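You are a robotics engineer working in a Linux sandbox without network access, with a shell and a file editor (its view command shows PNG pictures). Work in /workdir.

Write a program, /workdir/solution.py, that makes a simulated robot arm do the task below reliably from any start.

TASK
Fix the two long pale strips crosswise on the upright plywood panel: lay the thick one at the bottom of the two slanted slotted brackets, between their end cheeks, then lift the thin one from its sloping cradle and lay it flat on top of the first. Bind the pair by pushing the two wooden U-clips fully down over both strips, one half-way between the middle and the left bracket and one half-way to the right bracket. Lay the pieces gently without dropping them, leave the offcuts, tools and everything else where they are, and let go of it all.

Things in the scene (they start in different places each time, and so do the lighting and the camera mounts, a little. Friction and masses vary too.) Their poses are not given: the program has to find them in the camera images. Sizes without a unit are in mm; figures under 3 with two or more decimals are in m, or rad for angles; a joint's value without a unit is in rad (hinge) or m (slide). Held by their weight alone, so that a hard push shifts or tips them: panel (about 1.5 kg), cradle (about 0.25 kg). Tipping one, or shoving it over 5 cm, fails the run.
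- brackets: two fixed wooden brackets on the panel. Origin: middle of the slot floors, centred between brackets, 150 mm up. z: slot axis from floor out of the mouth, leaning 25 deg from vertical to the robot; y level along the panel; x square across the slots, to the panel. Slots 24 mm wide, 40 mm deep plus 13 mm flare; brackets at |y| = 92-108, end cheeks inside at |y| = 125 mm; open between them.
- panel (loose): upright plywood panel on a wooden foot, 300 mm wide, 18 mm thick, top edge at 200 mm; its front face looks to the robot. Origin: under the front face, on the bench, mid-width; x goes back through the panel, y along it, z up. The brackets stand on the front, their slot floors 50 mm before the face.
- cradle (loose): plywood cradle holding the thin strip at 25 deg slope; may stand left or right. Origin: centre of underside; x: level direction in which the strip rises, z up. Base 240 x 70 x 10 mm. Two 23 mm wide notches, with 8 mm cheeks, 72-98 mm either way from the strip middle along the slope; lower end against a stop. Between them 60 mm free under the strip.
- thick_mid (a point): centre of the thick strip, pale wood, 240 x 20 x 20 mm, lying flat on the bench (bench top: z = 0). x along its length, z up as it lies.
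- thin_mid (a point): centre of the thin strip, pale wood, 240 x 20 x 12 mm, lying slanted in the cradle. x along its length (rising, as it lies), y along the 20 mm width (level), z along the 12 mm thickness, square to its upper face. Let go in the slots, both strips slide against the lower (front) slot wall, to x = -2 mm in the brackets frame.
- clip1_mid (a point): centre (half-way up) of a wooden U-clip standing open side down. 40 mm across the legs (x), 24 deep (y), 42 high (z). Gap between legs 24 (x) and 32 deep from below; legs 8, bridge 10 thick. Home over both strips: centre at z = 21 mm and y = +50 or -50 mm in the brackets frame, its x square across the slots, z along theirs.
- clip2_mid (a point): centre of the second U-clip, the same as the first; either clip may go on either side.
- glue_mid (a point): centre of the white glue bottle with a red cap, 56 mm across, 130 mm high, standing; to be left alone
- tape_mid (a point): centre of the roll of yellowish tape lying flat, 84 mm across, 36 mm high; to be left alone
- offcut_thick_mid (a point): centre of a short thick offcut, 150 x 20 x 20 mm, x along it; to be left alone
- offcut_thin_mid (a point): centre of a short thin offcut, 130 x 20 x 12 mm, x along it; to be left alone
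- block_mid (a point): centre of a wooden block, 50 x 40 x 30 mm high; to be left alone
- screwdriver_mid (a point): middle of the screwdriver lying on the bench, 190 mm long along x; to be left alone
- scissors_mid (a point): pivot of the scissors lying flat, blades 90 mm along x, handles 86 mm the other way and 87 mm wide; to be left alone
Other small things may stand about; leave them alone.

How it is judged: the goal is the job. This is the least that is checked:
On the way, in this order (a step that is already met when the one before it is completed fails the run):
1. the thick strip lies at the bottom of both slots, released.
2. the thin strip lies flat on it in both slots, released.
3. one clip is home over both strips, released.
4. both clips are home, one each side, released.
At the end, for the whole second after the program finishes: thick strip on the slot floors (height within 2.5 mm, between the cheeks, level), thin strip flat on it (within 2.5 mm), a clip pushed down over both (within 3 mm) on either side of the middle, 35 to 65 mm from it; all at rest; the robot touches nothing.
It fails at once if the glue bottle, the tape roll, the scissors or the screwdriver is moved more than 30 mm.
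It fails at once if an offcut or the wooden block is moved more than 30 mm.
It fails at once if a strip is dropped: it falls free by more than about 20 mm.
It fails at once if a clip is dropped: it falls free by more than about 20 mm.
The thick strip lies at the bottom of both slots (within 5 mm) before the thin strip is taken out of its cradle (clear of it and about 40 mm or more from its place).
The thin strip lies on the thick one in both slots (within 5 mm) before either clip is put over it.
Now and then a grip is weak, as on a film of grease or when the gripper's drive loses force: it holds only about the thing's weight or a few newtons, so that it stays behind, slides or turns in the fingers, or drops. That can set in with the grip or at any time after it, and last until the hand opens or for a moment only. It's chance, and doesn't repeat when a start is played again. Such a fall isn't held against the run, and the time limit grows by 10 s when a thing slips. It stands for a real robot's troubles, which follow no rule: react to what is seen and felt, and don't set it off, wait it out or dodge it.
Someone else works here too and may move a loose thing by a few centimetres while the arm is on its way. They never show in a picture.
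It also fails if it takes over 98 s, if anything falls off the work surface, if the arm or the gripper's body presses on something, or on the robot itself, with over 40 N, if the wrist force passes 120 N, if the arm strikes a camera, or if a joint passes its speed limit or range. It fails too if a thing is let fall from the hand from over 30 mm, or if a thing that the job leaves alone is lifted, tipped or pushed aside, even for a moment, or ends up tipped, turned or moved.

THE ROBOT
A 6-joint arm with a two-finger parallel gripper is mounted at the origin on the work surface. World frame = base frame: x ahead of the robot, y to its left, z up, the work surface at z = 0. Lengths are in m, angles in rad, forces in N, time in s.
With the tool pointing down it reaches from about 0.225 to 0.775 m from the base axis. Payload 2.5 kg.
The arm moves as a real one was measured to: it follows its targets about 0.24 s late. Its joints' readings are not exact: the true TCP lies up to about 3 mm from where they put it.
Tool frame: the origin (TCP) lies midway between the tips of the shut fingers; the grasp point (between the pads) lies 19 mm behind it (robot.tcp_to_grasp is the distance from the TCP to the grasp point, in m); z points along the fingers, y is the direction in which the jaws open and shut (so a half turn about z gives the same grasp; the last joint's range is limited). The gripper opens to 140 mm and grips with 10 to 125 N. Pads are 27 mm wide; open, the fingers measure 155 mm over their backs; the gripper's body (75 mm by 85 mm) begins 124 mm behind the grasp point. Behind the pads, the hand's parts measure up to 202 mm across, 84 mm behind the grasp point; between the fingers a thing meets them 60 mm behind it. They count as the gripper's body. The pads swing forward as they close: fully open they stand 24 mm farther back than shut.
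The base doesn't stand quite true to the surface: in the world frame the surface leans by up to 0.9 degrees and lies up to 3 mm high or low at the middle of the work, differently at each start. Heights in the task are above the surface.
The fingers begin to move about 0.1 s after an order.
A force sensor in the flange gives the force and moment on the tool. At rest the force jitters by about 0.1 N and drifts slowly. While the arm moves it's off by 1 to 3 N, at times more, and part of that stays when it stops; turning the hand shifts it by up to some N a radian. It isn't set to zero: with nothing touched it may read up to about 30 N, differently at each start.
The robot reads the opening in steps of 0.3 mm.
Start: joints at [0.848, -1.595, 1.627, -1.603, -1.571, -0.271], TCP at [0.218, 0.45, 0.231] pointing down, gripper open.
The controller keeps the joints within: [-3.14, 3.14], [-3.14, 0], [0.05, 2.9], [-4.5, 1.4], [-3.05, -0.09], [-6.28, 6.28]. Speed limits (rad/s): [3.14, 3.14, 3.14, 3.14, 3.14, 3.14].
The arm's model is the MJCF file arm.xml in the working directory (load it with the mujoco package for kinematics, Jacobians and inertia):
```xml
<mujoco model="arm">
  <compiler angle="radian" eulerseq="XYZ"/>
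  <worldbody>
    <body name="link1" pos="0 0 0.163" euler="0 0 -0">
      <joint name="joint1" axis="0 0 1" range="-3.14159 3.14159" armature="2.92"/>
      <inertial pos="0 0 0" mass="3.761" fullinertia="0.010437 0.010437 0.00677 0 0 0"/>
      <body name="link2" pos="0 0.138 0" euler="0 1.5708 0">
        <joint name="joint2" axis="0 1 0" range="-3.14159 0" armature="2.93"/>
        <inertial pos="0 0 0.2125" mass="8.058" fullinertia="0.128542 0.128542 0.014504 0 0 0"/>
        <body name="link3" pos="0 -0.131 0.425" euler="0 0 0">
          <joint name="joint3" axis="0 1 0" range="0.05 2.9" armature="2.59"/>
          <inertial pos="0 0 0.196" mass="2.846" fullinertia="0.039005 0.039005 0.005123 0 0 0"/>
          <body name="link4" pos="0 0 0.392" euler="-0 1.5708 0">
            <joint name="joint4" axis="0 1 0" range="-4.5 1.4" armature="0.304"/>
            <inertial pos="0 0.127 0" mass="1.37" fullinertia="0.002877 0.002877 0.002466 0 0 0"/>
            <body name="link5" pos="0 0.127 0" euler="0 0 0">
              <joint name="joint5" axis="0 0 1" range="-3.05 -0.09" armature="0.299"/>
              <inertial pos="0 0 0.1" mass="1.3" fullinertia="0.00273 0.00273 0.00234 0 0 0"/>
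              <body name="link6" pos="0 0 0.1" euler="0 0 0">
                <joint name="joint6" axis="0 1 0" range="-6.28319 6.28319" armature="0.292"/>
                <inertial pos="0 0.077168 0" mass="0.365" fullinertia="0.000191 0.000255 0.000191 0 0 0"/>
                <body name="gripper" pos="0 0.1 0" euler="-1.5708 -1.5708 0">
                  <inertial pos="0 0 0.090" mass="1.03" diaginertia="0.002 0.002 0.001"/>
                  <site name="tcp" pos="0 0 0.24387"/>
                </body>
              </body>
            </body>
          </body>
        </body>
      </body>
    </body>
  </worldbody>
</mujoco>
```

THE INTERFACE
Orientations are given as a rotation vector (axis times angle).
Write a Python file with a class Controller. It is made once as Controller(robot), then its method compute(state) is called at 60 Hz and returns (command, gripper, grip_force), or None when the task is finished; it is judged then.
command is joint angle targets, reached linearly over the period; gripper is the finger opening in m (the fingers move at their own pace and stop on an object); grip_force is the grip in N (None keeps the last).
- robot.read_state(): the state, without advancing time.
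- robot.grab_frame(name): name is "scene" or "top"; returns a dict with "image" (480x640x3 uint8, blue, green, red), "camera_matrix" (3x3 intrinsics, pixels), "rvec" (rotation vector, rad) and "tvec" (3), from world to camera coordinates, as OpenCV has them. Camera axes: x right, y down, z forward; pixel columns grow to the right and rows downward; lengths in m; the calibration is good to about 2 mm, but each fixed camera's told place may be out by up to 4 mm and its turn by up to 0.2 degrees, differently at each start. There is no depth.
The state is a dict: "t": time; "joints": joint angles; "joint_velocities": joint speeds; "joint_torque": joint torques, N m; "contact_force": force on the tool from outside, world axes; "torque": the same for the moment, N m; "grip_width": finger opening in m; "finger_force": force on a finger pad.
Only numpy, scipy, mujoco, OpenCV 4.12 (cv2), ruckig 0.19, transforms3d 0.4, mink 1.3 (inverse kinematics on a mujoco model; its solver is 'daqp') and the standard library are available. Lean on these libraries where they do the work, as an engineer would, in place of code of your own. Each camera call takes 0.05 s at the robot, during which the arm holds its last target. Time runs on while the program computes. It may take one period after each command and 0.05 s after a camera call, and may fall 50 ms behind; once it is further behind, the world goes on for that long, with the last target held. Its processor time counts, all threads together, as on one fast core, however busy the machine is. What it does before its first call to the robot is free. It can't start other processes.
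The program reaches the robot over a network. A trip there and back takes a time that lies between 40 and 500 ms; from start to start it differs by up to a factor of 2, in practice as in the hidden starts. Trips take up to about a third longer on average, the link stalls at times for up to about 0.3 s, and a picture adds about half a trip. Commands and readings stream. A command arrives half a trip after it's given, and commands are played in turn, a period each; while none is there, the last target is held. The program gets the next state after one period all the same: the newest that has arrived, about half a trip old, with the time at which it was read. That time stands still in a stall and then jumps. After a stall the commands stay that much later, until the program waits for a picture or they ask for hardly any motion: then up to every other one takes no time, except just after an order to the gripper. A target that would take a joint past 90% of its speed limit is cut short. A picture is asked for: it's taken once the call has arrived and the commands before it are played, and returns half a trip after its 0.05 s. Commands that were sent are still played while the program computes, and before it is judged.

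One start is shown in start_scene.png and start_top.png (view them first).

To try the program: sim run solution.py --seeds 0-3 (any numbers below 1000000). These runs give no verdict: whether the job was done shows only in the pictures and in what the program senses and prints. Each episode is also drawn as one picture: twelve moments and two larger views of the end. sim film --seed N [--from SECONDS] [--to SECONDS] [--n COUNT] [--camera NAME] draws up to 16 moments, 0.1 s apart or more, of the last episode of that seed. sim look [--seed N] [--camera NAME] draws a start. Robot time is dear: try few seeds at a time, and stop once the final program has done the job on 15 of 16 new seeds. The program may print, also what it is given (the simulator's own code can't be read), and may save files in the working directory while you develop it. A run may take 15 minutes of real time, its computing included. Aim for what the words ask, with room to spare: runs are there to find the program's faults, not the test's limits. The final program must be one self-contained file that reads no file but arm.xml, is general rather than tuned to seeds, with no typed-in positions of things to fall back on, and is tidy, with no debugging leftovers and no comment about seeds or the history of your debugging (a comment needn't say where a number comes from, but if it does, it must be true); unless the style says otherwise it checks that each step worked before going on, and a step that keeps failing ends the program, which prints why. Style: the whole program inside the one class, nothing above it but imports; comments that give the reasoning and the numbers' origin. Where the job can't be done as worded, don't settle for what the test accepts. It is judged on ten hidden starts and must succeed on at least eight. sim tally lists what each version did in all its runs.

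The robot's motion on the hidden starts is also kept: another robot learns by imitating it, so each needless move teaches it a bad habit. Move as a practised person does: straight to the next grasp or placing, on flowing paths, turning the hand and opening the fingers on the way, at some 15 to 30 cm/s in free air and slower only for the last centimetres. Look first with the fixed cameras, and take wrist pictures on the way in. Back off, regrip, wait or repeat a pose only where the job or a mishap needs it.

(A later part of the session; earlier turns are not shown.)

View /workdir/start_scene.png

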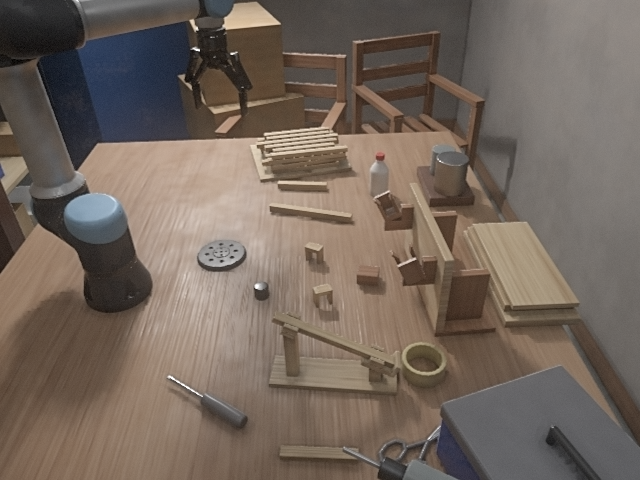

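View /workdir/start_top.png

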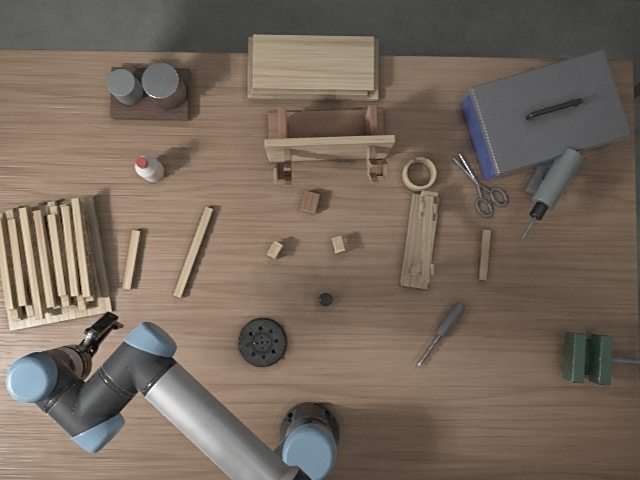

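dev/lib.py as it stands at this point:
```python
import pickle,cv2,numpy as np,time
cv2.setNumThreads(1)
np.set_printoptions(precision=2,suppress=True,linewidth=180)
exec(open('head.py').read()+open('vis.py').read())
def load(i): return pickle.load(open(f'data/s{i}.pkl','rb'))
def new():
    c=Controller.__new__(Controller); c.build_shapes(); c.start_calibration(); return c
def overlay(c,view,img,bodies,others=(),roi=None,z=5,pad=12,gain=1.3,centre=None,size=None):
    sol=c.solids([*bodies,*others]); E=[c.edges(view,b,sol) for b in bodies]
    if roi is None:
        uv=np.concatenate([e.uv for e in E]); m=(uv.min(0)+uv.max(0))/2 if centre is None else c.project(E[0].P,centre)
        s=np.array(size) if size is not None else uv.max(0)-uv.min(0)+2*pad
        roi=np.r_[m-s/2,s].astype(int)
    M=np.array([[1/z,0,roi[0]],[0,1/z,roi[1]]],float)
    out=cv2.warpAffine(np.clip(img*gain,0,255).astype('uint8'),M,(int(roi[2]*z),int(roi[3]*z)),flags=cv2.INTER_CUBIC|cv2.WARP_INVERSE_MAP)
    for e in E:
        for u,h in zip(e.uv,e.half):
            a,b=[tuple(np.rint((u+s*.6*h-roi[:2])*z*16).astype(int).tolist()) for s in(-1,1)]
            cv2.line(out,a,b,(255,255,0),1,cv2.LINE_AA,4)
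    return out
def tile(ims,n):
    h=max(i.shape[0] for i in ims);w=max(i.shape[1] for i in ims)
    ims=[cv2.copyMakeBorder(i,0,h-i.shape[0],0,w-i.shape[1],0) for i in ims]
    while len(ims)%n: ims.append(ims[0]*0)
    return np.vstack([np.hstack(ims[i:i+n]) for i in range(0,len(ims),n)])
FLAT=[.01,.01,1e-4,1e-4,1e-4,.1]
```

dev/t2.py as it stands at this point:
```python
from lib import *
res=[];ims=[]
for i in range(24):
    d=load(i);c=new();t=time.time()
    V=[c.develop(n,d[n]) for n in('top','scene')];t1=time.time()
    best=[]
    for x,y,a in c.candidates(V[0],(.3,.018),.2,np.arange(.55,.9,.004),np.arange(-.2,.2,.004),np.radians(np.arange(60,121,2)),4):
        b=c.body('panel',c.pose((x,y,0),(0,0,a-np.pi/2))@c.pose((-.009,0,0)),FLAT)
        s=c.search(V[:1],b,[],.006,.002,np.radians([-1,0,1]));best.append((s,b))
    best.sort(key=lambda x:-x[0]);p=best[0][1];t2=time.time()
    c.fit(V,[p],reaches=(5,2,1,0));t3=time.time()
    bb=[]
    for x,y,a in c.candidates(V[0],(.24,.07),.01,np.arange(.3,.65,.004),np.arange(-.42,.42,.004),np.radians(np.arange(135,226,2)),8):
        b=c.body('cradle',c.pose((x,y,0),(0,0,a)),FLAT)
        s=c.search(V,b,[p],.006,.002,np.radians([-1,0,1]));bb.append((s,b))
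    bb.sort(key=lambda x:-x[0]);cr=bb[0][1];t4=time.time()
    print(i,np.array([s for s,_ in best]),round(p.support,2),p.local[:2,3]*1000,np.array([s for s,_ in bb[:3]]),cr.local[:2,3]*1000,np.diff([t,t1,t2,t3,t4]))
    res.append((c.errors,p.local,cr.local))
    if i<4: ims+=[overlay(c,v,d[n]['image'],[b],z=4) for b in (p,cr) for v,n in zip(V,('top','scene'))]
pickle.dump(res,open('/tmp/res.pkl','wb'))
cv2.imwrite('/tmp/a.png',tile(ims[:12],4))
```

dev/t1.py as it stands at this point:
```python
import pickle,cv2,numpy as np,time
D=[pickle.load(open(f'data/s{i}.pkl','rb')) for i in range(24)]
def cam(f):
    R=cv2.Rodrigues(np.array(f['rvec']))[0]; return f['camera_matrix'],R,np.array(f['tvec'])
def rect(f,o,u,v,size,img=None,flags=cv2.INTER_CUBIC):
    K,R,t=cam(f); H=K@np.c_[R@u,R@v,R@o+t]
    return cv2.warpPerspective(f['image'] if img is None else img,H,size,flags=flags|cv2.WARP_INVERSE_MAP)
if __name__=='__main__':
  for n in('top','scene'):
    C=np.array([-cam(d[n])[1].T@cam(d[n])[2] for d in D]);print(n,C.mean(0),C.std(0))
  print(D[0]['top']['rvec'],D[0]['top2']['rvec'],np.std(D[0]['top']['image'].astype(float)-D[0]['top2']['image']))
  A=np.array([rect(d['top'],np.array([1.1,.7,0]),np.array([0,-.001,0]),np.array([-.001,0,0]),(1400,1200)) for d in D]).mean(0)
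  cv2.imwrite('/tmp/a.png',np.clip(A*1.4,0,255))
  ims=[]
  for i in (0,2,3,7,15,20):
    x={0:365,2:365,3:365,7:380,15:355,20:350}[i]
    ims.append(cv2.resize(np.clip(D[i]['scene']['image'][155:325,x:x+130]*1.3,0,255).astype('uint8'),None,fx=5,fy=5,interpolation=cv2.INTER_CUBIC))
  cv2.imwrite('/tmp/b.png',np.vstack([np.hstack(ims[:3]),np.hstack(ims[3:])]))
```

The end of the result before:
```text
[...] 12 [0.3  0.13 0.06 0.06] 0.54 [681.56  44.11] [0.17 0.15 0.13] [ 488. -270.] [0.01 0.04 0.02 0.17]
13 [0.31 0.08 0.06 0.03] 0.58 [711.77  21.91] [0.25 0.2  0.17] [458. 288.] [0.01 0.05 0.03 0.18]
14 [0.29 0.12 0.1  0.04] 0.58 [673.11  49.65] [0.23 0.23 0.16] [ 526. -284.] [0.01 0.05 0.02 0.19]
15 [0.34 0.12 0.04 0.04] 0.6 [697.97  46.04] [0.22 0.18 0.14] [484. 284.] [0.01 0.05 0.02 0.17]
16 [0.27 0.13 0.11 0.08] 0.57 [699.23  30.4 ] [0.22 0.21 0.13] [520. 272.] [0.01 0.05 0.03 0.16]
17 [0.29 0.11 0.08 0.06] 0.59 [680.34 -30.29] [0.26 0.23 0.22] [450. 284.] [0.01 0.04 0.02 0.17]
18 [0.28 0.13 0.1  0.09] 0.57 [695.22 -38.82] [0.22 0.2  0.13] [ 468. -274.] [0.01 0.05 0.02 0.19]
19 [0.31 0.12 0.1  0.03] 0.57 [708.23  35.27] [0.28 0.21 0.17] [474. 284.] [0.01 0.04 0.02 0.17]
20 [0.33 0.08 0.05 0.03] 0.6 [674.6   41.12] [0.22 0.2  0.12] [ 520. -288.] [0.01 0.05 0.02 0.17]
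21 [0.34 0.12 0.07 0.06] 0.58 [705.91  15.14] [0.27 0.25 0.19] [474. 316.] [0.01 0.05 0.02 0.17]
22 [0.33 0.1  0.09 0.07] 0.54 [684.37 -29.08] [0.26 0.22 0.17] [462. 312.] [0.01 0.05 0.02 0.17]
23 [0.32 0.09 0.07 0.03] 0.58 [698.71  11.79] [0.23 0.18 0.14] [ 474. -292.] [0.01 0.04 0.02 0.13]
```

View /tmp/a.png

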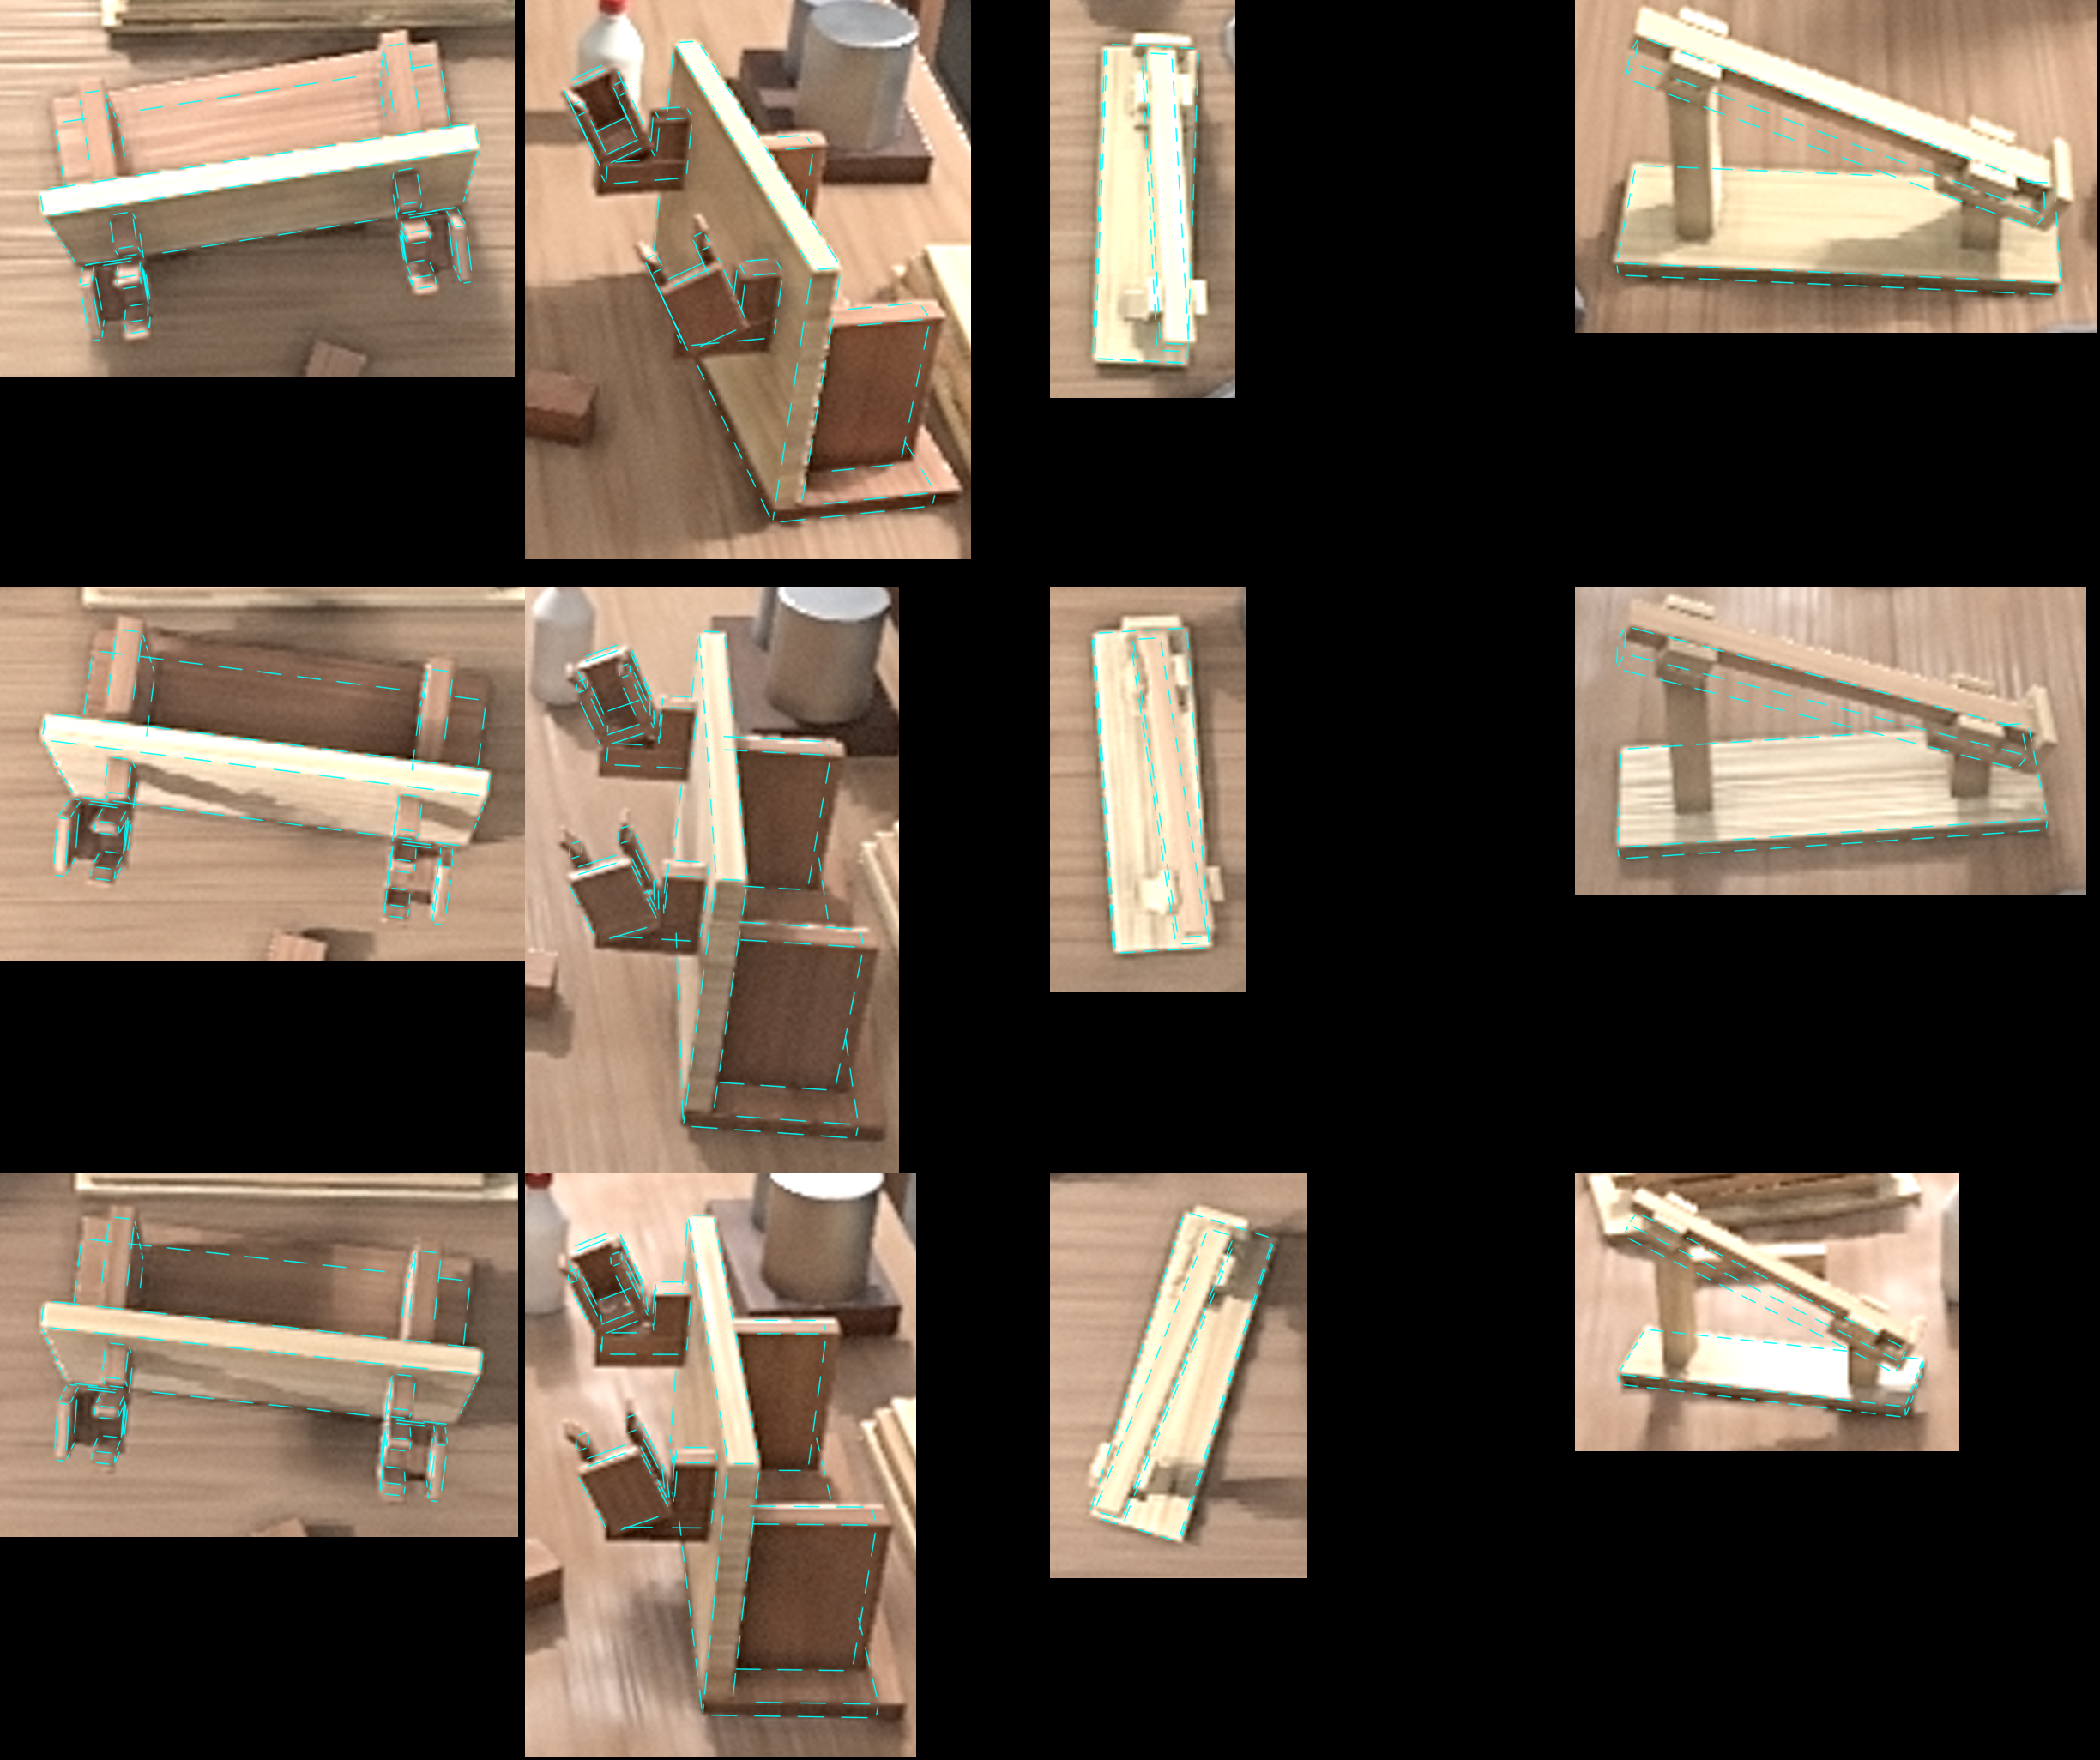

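```bash
cd /workdir/dev; cat >> lib.py <<'E'
def plane(c,view,img,T,o,u,v,ur,vr,z=6):
    "rectified image of plane o+a u+b v (mm, frame T)"
    P=c.camera(view)[0]@T; o,u,v=(np.array(k,float)/1000 for k in(o,u,v))
    H=np.c_[P[:,:3]@u/z,-P[:,:3]@v/z,P@np.r_[o+ur[0]*u+vr[1]*v,1]]
    return cv2.warpPerspective(img.astype('float32'),H,(int((ur[1]-ur[0])*z),int((vr[1]-vr[0])*z)),flags=cv2.INTER_CUBIC|cv2.WARP_INVERSE_MAP)
def grid(im,ur,vr,z=6,gain=1.4,step=10):
    im=np.clip(im*gain,0,255).astype('uint8').copy()
    for a in range(-300,300,step):
        if ur[0]<=a<ur[1]: cv2.putText(im,str(a),(int((a-ur[0])*z)-10,12),0,.38,(255,255,0),1)
        if vr[0]<a<=vr[1]: cv2.putText(im,str(a),(0,int((vr[1]-a)*z)+4),0,.38,(255,255,0),1)
        for b in range(-300,300,step): cv2.circle(im,(int((a-ur[0])*z),int((vr[1]-b)*z)),1,(255,255,0),-1)
    return im
E
cat > t3.py <<'E'
from lib import *
res=pickle.load(open('/tmp/res.pkl','rb'));acc={}
for i in range(24):
    d=load(i);c=new();V=[c.develop(n,d[n]) for n in('top','scene')]
    c.errors,pl,cl=res[i]
    c.shapes['panel']=c.shape([c.box((0,18),(-150,150),(12,200)),c.box((0,130),(-150,150),(0,12))])
    c.shapes['cradle']=c.shape([c.box((-120,120),(-35,35),(0,10))])
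    p=c.body('panel',pl,FLAT);cr=c.body('cradle',cl,FLAT);c.fit(V,[p,cr],reaches=(2,1,0))
    S,Tp=d['scene']['image'],d['top']['image'];W=c.world(p);Wc=c.world(cr)
    def add(k,v,im,T,o,u,w,ur,vr,z=6): acc.setdefault(k,[ur,vr,z,[]])[3].append(plane(c,v,im,T,o,u,w,ur,vr,z))
    X,Y,Z=np.eye(3)
    add('a1',V[1],S,W,(0,-150,0),X,Z,(-20,150),(-10,40))
    add('a2',V[1],S,W,(0,-119,0),X,Z,(-20,130),(0,150),5)
    add('a3',V[1],S,W,(0,92,0),X,Z,(-100,20),(100,230))
    add('a4',V[1],S,W@c.brackets,(0,-133,0),X,Z,(-50,50),(-30,100))
    add('a5',V[1],S,W@c.brackets,(0,92,0),X,Z,(-50,50),(-30,100))
    add('a6',V[0],Tp,W@c.brackets,(0,0,46),Y,X,(70,160),(-50,50))
    add('b2',V[0],Tp,W,(0,0,132),Y,X,(-170,170),(20,140),4)
    if cl[1,3]<0:
        add('b1',V[1],S,Wc,(0,10,0),X,Z,(-140,140),(0,170))
        add('b3',V[1],S,Wc@c.pose((0,0,.095),(0,-np.radians(25),0)),(0,19.5,0),X,Z,(-140,140),(-30,40))
        add('b4',V[0],Tp,Wc@c.pose((0,0,.095),(0,-np.radians(25),0)),(0,0,6),X,Y,(-140,140),(-30,30))
o={k:grid(np.mean(v[3],0),*v[:3],gain=1.5 if k[0]=='a' else 1.2) for k,v in acc.items()}
cv2.imwrite('/tmp/a.png',tile([o['a2'],o['a3'],o['a4'],o['a5'],o['a6'],o['a1'][:,300:]],3))
cv2.imwrite('/tmp/b.png',np.vstack([cv2.copyMakeBorder(o[k],0,0,0,1680-o[k].shape[1],0) for k in('b1','b3','b4','b2')]))
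E
python t3.py
```

View /tmp/a.png

View /tmp/b.png

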